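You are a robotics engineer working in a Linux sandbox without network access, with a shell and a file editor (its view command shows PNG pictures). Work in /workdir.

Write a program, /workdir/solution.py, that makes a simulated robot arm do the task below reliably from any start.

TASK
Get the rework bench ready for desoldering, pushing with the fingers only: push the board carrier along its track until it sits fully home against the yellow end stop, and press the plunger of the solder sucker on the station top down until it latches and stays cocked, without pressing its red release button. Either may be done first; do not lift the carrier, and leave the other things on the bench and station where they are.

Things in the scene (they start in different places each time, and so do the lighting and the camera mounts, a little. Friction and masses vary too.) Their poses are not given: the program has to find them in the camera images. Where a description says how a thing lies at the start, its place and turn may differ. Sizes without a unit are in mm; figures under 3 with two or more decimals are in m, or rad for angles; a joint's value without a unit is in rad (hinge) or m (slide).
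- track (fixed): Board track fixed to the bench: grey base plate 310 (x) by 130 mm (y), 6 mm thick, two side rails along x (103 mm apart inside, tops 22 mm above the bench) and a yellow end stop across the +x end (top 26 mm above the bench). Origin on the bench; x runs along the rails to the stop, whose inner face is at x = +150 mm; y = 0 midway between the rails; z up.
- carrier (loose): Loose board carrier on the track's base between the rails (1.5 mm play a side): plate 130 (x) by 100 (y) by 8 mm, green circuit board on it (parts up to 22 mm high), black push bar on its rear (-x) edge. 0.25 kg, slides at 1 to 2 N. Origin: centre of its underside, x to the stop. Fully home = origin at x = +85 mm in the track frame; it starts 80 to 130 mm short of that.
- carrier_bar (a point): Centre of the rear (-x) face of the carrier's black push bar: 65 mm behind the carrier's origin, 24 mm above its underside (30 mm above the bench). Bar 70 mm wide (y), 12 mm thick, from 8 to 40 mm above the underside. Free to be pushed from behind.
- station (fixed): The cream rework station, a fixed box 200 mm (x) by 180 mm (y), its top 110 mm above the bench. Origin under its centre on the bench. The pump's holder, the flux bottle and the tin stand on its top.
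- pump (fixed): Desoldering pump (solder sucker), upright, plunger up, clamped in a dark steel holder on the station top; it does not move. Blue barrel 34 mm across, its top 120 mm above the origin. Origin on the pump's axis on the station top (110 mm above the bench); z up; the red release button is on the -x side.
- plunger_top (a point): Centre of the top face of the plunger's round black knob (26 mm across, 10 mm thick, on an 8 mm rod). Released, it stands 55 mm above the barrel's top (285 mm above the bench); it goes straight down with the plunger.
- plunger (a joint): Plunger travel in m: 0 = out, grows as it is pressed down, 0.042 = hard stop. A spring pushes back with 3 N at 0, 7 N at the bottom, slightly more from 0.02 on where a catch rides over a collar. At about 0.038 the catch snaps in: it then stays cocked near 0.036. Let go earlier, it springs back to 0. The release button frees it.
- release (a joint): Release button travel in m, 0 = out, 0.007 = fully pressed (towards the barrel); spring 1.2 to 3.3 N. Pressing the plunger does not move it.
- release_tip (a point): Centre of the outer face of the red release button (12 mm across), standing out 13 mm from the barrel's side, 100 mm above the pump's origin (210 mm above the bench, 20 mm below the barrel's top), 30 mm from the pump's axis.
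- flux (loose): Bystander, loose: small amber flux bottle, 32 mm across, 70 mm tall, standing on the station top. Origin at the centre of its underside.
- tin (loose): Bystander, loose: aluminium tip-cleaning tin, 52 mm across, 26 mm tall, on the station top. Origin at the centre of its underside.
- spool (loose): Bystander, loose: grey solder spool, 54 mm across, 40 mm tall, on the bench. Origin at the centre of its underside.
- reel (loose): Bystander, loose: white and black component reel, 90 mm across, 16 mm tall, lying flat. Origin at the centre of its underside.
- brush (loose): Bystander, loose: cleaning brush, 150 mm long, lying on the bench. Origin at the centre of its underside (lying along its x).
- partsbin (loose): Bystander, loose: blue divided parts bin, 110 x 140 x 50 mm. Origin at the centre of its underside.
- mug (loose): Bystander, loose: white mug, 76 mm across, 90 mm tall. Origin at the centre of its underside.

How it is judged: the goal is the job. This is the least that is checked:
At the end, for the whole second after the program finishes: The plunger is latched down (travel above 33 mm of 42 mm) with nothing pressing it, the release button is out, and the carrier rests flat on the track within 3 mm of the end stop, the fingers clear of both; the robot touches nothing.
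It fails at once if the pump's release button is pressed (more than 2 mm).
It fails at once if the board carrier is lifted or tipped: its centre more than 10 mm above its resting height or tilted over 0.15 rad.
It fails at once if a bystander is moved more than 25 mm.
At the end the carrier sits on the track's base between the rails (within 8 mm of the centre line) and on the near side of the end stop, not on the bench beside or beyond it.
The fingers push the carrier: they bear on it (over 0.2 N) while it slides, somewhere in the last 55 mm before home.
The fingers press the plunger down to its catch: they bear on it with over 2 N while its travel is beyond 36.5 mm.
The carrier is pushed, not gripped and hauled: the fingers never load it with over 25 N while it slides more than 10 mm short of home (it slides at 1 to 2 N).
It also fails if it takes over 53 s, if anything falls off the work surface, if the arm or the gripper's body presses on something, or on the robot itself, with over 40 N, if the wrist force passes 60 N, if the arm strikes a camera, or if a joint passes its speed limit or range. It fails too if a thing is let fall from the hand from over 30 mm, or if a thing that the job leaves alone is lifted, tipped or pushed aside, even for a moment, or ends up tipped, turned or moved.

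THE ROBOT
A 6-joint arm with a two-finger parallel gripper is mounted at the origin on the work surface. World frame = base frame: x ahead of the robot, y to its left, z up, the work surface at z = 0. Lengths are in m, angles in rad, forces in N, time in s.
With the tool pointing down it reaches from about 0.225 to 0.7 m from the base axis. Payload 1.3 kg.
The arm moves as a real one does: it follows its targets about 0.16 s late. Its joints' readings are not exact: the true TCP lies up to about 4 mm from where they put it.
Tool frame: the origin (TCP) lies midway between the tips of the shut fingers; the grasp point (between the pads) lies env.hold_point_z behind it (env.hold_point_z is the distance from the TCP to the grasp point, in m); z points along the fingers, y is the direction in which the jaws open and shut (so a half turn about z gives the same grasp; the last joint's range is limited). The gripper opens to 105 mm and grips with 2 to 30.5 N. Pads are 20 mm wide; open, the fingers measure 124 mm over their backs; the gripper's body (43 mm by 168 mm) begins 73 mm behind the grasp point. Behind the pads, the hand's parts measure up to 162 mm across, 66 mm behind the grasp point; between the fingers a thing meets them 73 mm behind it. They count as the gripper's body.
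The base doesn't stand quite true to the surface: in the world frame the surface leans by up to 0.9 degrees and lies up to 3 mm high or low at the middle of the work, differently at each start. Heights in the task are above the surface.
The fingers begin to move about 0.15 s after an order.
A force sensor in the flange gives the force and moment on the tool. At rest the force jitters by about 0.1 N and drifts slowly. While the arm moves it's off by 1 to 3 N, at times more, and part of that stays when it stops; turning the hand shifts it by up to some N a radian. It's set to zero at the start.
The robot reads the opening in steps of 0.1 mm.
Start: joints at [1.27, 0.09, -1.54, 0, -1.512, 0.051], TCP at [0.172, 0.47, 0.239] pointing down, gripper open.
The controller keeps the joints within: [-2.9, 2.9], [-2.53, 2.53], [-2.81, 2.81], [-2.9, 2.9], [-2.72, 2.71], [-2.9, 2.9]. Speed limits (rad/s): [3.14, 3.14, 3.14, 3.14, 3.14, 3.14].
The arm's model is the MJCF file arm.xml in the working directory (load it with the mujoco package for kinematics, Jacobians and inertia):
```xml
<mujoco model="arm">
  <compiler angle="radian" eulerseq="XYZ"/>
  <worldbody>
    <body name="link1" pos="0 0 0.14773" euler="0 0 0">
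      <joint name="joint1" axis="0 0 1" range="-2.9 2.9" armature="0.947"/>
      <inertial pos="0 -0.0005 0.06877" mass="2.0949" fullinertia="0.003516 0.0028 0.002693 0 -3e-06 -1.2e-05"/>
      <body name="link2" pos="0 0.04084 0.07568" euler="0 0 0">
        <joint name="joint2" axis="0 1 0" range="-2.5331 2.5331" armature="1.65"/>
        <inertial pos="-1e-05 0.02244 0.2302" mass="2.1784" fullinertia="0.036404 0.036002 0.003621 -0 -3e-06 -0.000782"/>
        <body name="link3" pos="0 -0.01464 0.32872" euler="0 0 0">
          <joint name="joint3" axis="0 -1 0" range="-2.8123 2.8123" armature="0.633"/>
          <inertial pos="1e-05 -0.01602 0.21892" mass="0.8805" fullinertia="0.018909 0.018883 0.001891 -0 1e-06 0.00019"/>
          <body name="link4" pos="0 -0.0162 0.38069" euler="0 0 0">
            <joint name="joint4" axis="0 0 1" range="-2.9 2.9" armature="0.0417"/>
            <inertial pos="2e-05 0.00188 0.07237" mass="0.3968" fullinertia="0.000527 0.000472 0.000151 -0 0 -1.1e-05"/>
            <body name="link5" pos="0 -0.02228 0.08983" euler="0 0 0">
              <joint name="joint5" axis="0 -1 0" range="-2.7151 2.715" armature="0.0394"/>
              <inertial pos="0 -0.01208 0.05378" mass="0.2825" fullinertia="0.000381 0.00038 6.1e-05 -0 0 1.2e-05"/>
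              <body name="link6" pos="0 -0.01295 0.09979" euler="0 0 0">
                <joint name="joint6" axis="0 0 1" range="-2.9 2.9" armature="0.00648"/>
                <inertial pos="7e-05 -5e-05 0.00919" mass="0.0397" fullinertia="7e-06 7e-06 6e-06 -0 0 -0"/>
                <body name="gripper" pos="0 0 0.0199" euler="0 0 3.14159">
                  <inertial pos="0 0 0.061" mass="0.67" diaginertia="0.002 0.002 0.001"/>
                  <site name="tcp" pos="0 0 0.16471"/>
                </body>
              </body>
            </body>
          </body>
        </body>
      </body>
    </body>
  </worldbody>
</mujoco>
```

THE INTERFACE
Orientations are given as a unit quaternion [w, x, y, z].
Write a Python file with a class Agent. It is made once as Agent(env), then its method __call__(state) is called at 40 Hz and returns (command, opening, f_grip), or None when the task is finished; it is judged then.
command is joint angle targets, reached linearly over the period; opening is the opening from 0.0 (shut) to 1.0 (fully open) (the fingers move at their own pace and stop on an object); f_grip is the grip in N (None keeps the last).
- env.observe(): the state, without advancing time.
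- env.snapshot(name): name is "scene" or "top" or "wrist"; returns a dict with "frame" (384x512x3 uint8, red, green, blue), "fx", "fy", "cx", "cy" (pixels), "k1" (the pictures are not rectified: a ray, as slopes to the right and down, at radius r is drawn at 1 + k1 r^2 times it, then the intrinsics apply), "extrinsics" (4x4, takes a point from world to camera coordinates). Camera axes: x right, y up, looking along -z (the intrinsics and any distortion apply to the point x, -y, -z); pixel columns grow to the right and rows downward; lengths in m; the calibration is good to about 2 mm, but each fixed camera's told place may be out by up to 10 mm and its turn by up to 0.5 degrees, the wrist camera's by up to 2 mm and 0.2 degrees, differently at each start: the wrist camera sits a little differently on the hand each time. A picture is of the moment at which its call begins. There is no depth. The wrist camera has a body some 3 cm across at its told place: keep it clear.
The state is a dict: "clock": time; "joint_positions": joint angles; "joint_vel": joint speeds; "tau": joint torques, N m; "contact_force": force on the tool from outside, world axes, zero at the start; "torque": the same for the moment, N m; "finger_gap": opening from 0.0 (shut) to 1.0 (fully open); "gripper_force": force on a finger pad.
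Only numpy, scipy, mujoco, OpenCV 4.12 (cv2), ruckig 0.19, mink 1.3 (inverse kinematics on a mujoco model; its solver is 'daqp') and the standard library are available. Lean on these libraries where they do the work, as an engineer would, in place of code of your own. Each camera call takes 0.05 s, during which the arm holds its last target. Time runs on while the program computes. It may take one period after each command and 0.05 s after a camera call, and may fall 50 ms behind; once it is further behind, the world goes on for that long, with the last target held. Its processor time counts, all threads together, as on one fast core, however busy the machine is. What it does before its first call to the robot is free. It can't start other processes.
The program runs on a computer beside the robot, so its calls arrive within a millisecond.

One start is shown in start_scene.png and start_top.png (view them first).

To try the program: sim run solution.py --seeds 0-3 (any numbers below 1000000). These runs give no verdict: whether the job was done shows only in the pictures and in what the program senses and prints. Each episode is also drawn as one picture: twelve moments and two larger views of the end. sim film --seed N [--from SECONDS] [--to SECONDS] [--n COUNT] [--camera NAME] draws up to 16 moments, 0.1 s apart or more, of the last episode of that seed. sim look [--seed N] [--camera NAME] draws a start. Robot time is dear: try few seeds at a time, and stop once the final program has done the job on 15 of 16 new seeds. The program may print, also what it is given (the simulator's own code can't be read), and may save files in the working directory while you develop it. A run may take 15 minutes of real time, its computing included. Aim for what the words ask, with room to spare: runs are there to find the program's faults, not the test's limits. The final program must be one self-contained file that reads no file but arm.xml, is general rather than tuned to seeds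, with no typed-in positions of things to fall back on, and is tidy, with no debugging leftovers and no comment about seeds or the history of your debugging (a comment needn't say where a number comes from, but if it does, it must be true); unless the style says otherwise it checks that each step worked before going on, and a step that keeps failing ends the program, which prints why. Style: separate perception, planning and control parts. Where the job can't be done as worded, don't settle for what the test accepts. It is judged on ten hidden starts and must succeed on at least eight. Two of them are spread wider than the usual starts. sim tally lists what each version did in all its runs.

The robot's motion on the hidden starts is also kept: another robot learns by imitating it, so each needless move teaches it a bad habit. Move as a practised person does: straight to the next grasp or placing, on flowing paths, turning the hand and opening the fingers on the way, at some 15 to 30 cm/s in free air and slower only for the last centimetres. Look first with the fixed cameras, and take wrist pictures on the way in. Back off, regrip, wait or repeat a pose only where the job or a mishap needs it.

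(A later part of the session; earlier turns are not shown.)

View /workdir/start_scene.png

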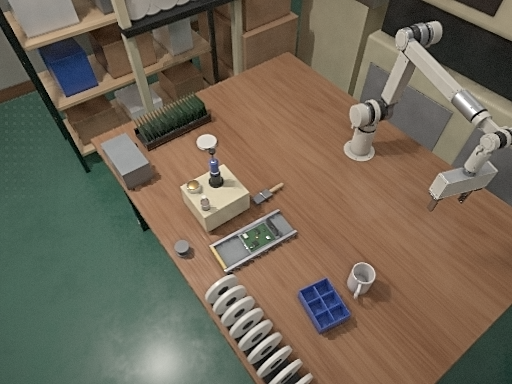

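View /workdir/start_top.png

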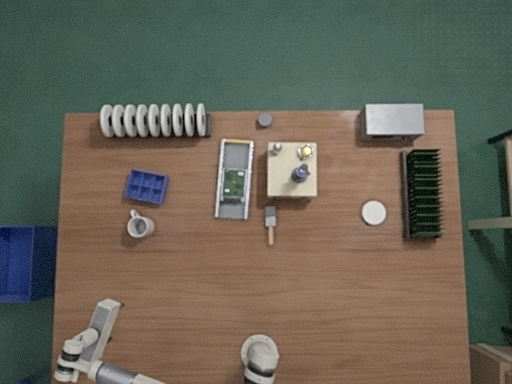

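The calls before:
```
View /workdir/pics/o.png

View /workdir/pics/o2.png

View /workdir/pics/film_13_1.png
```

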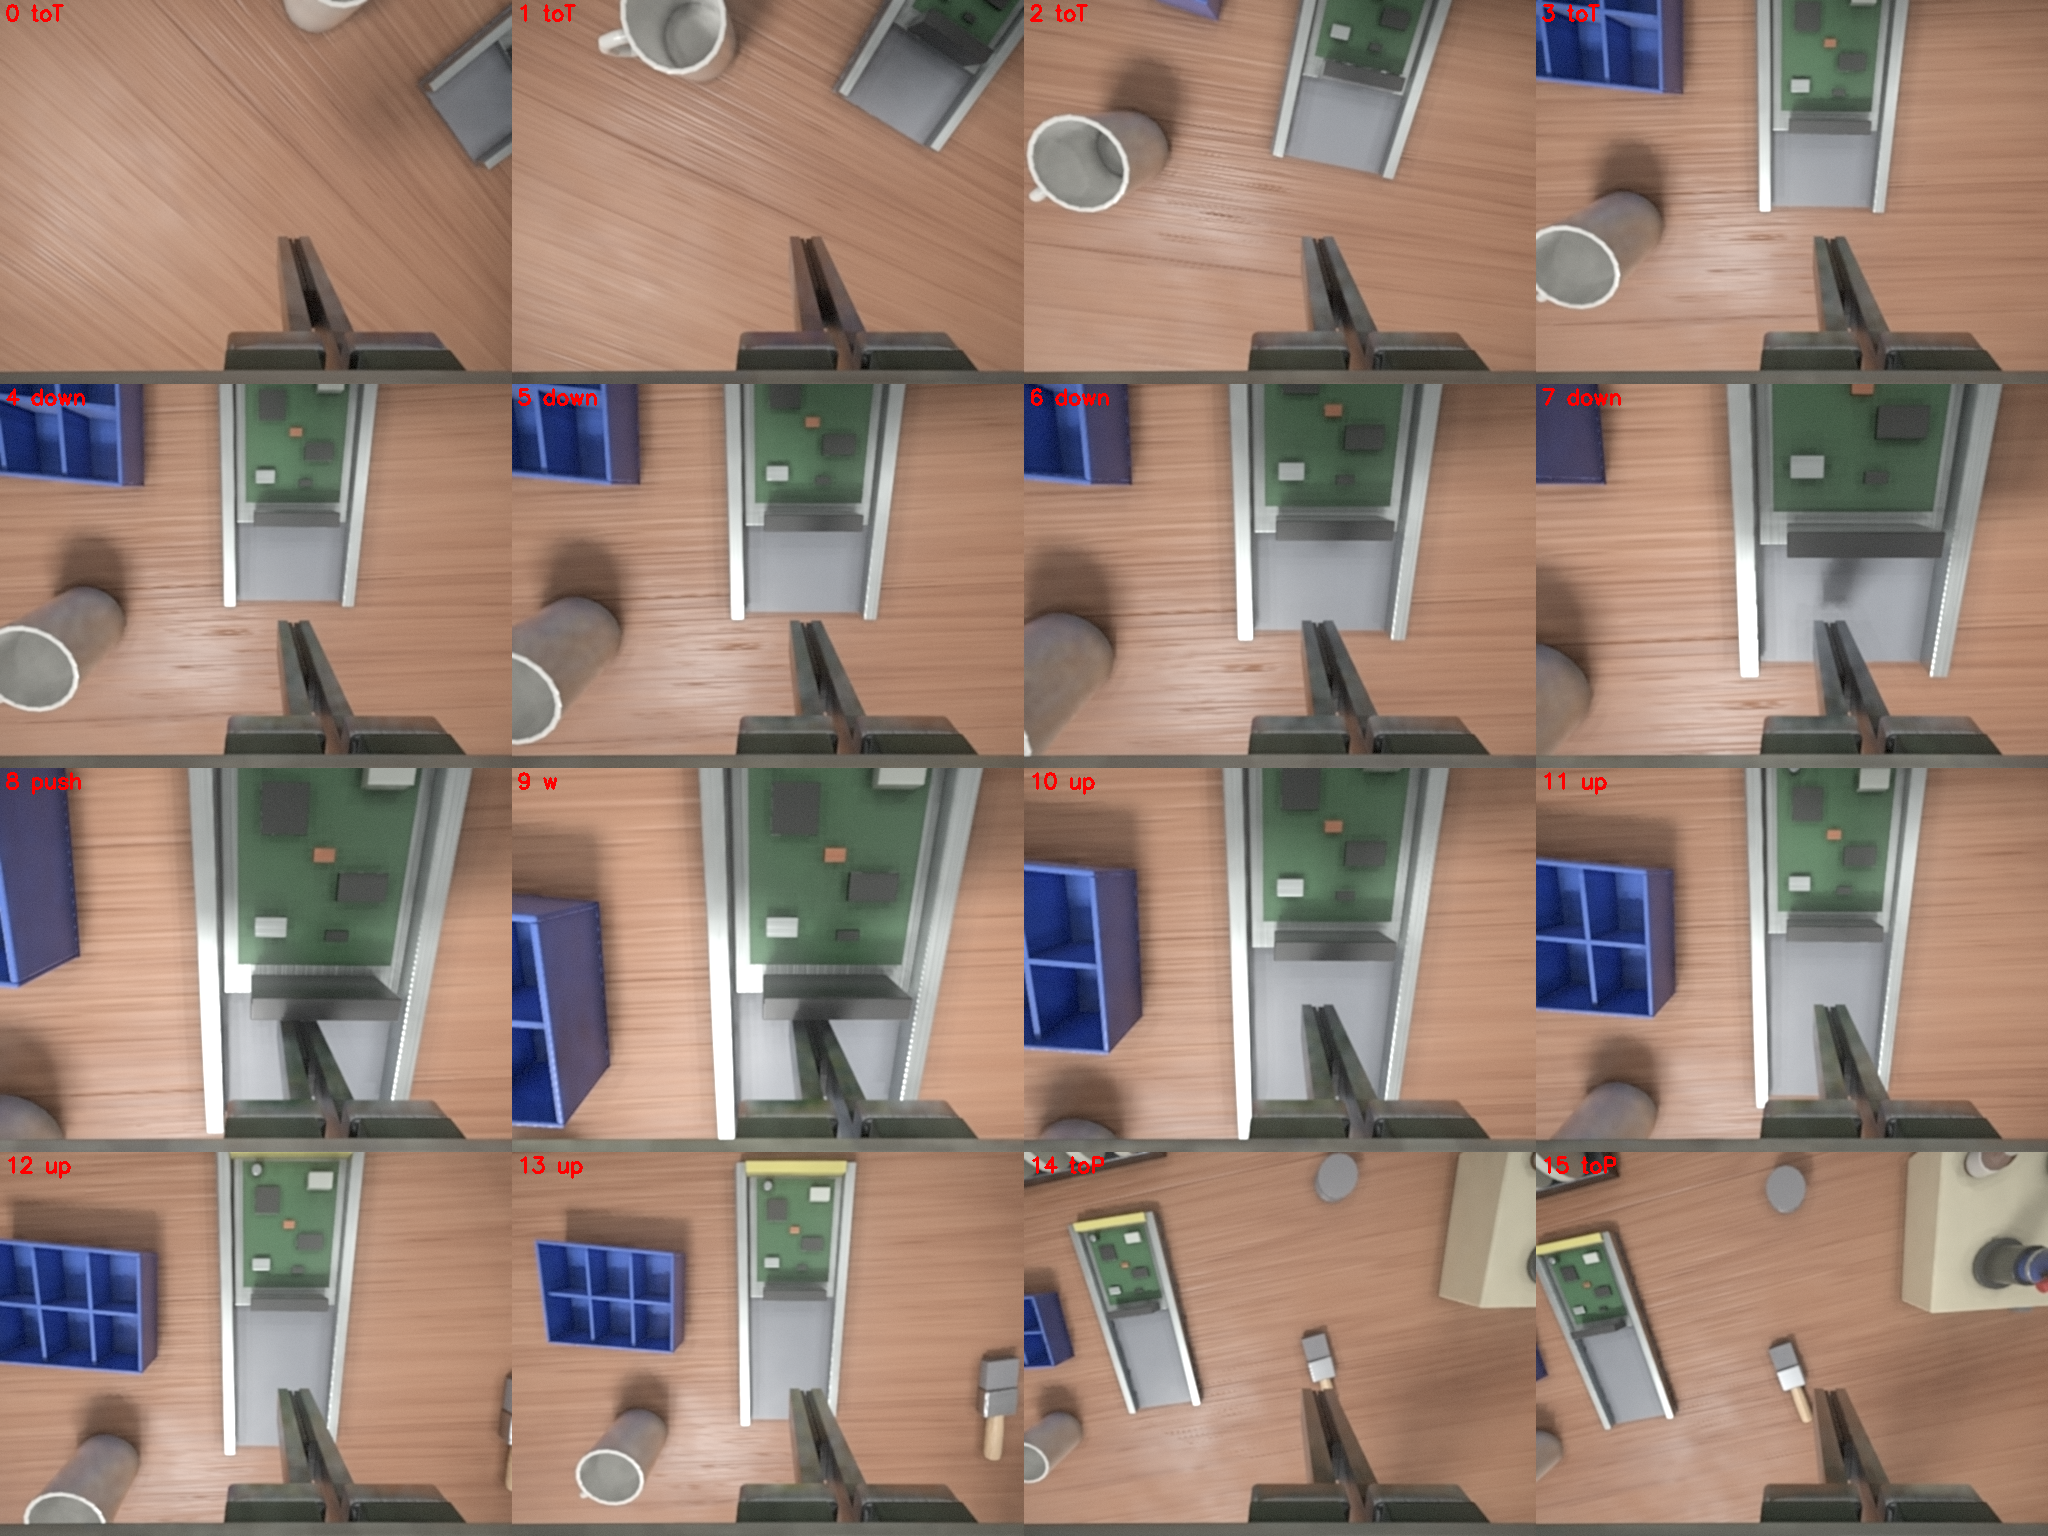

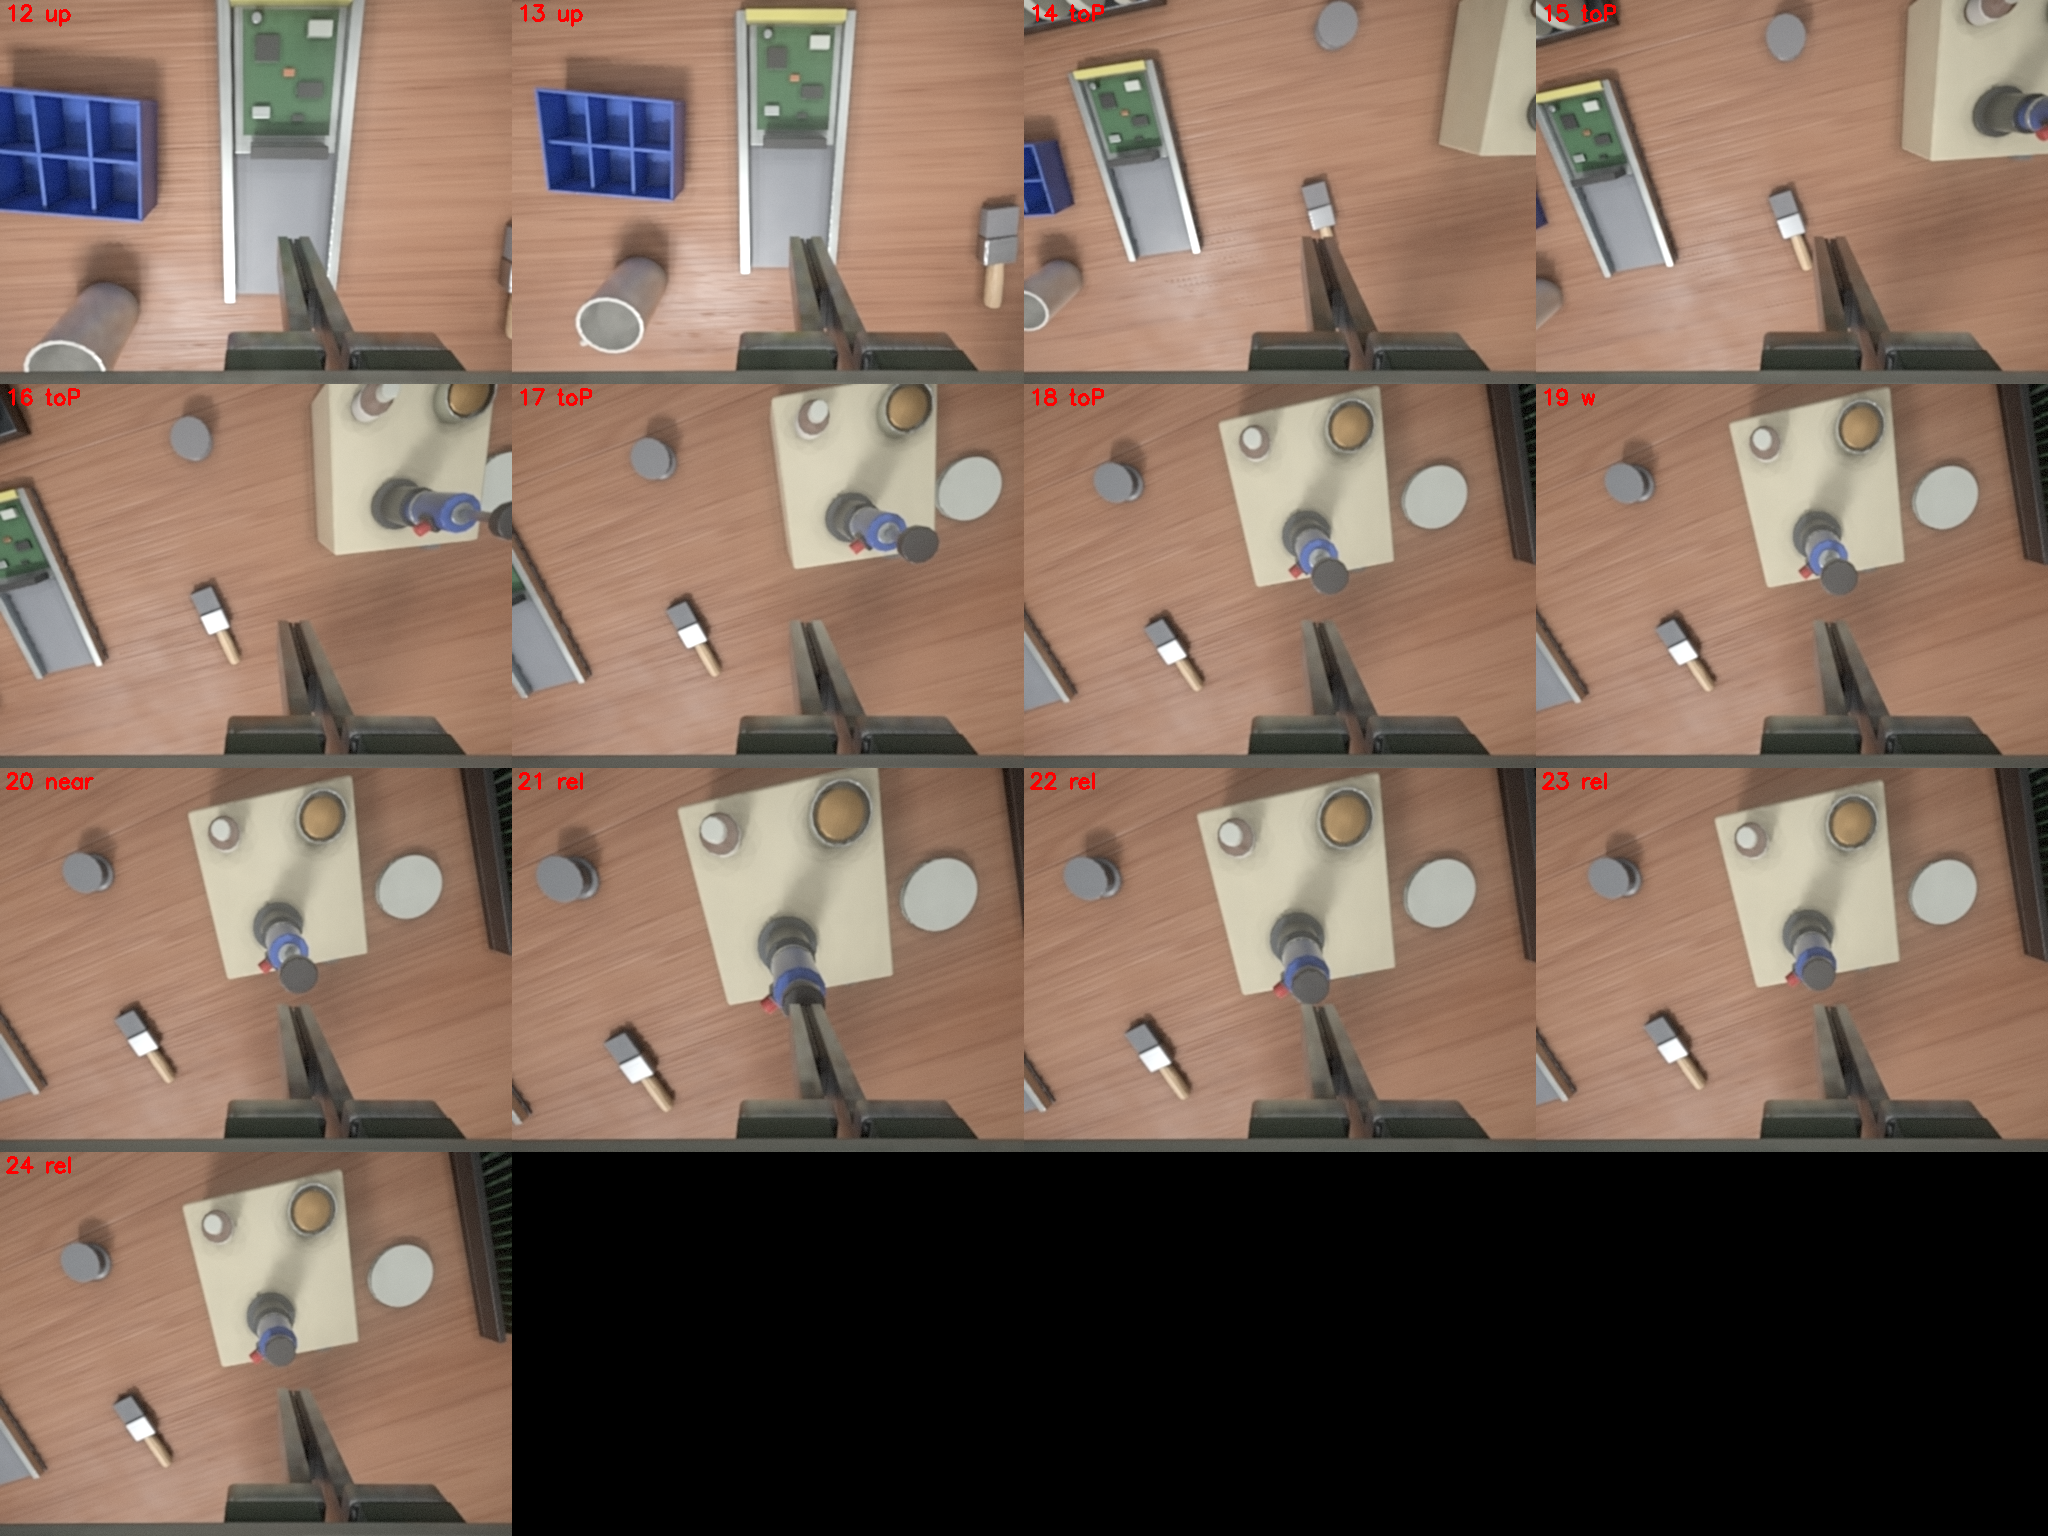

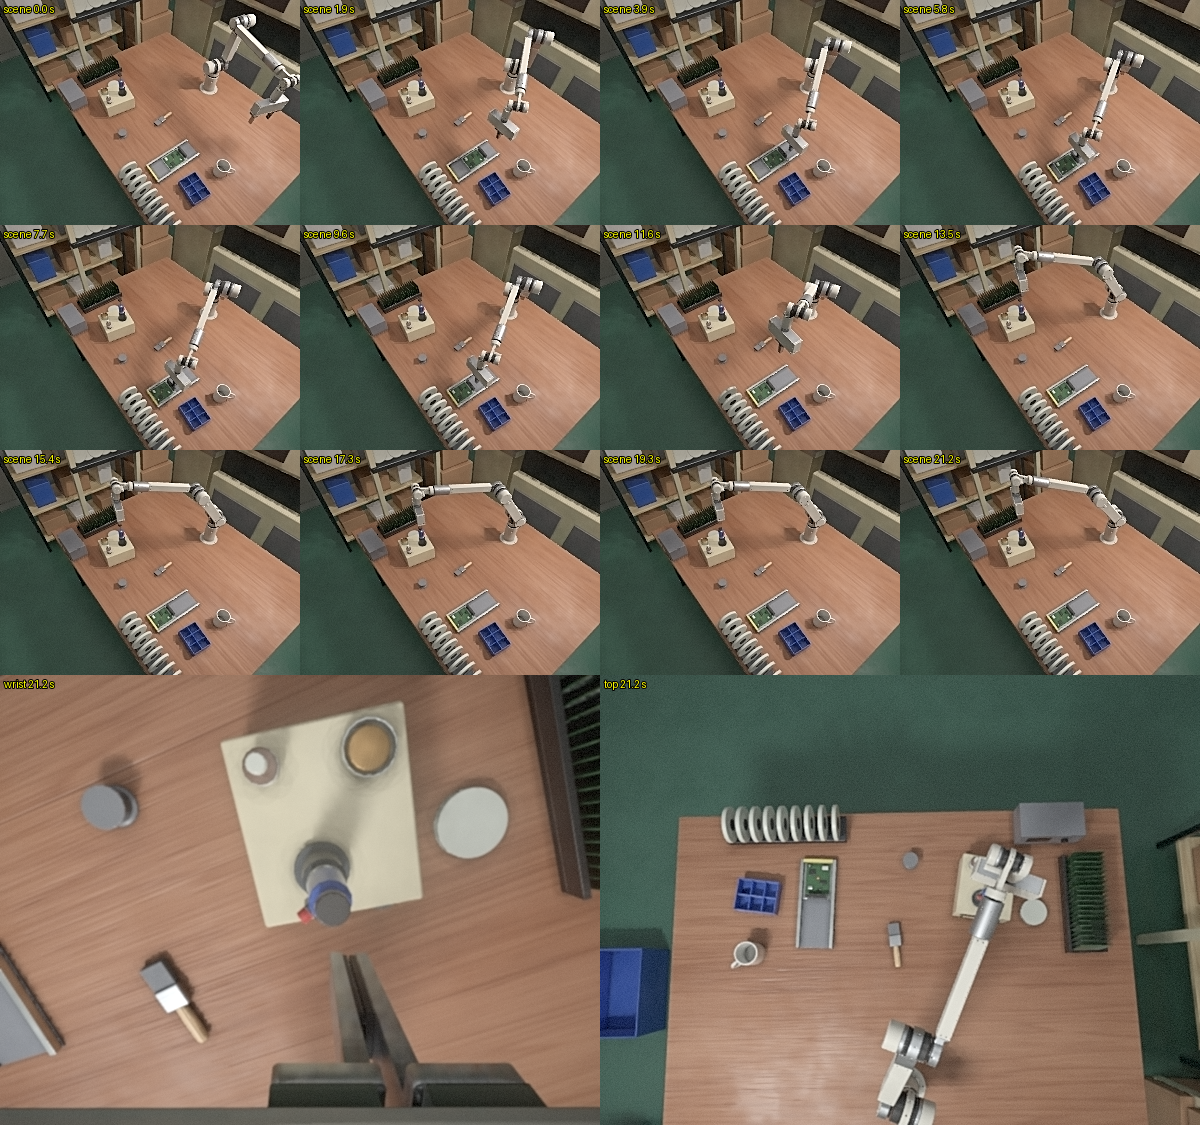

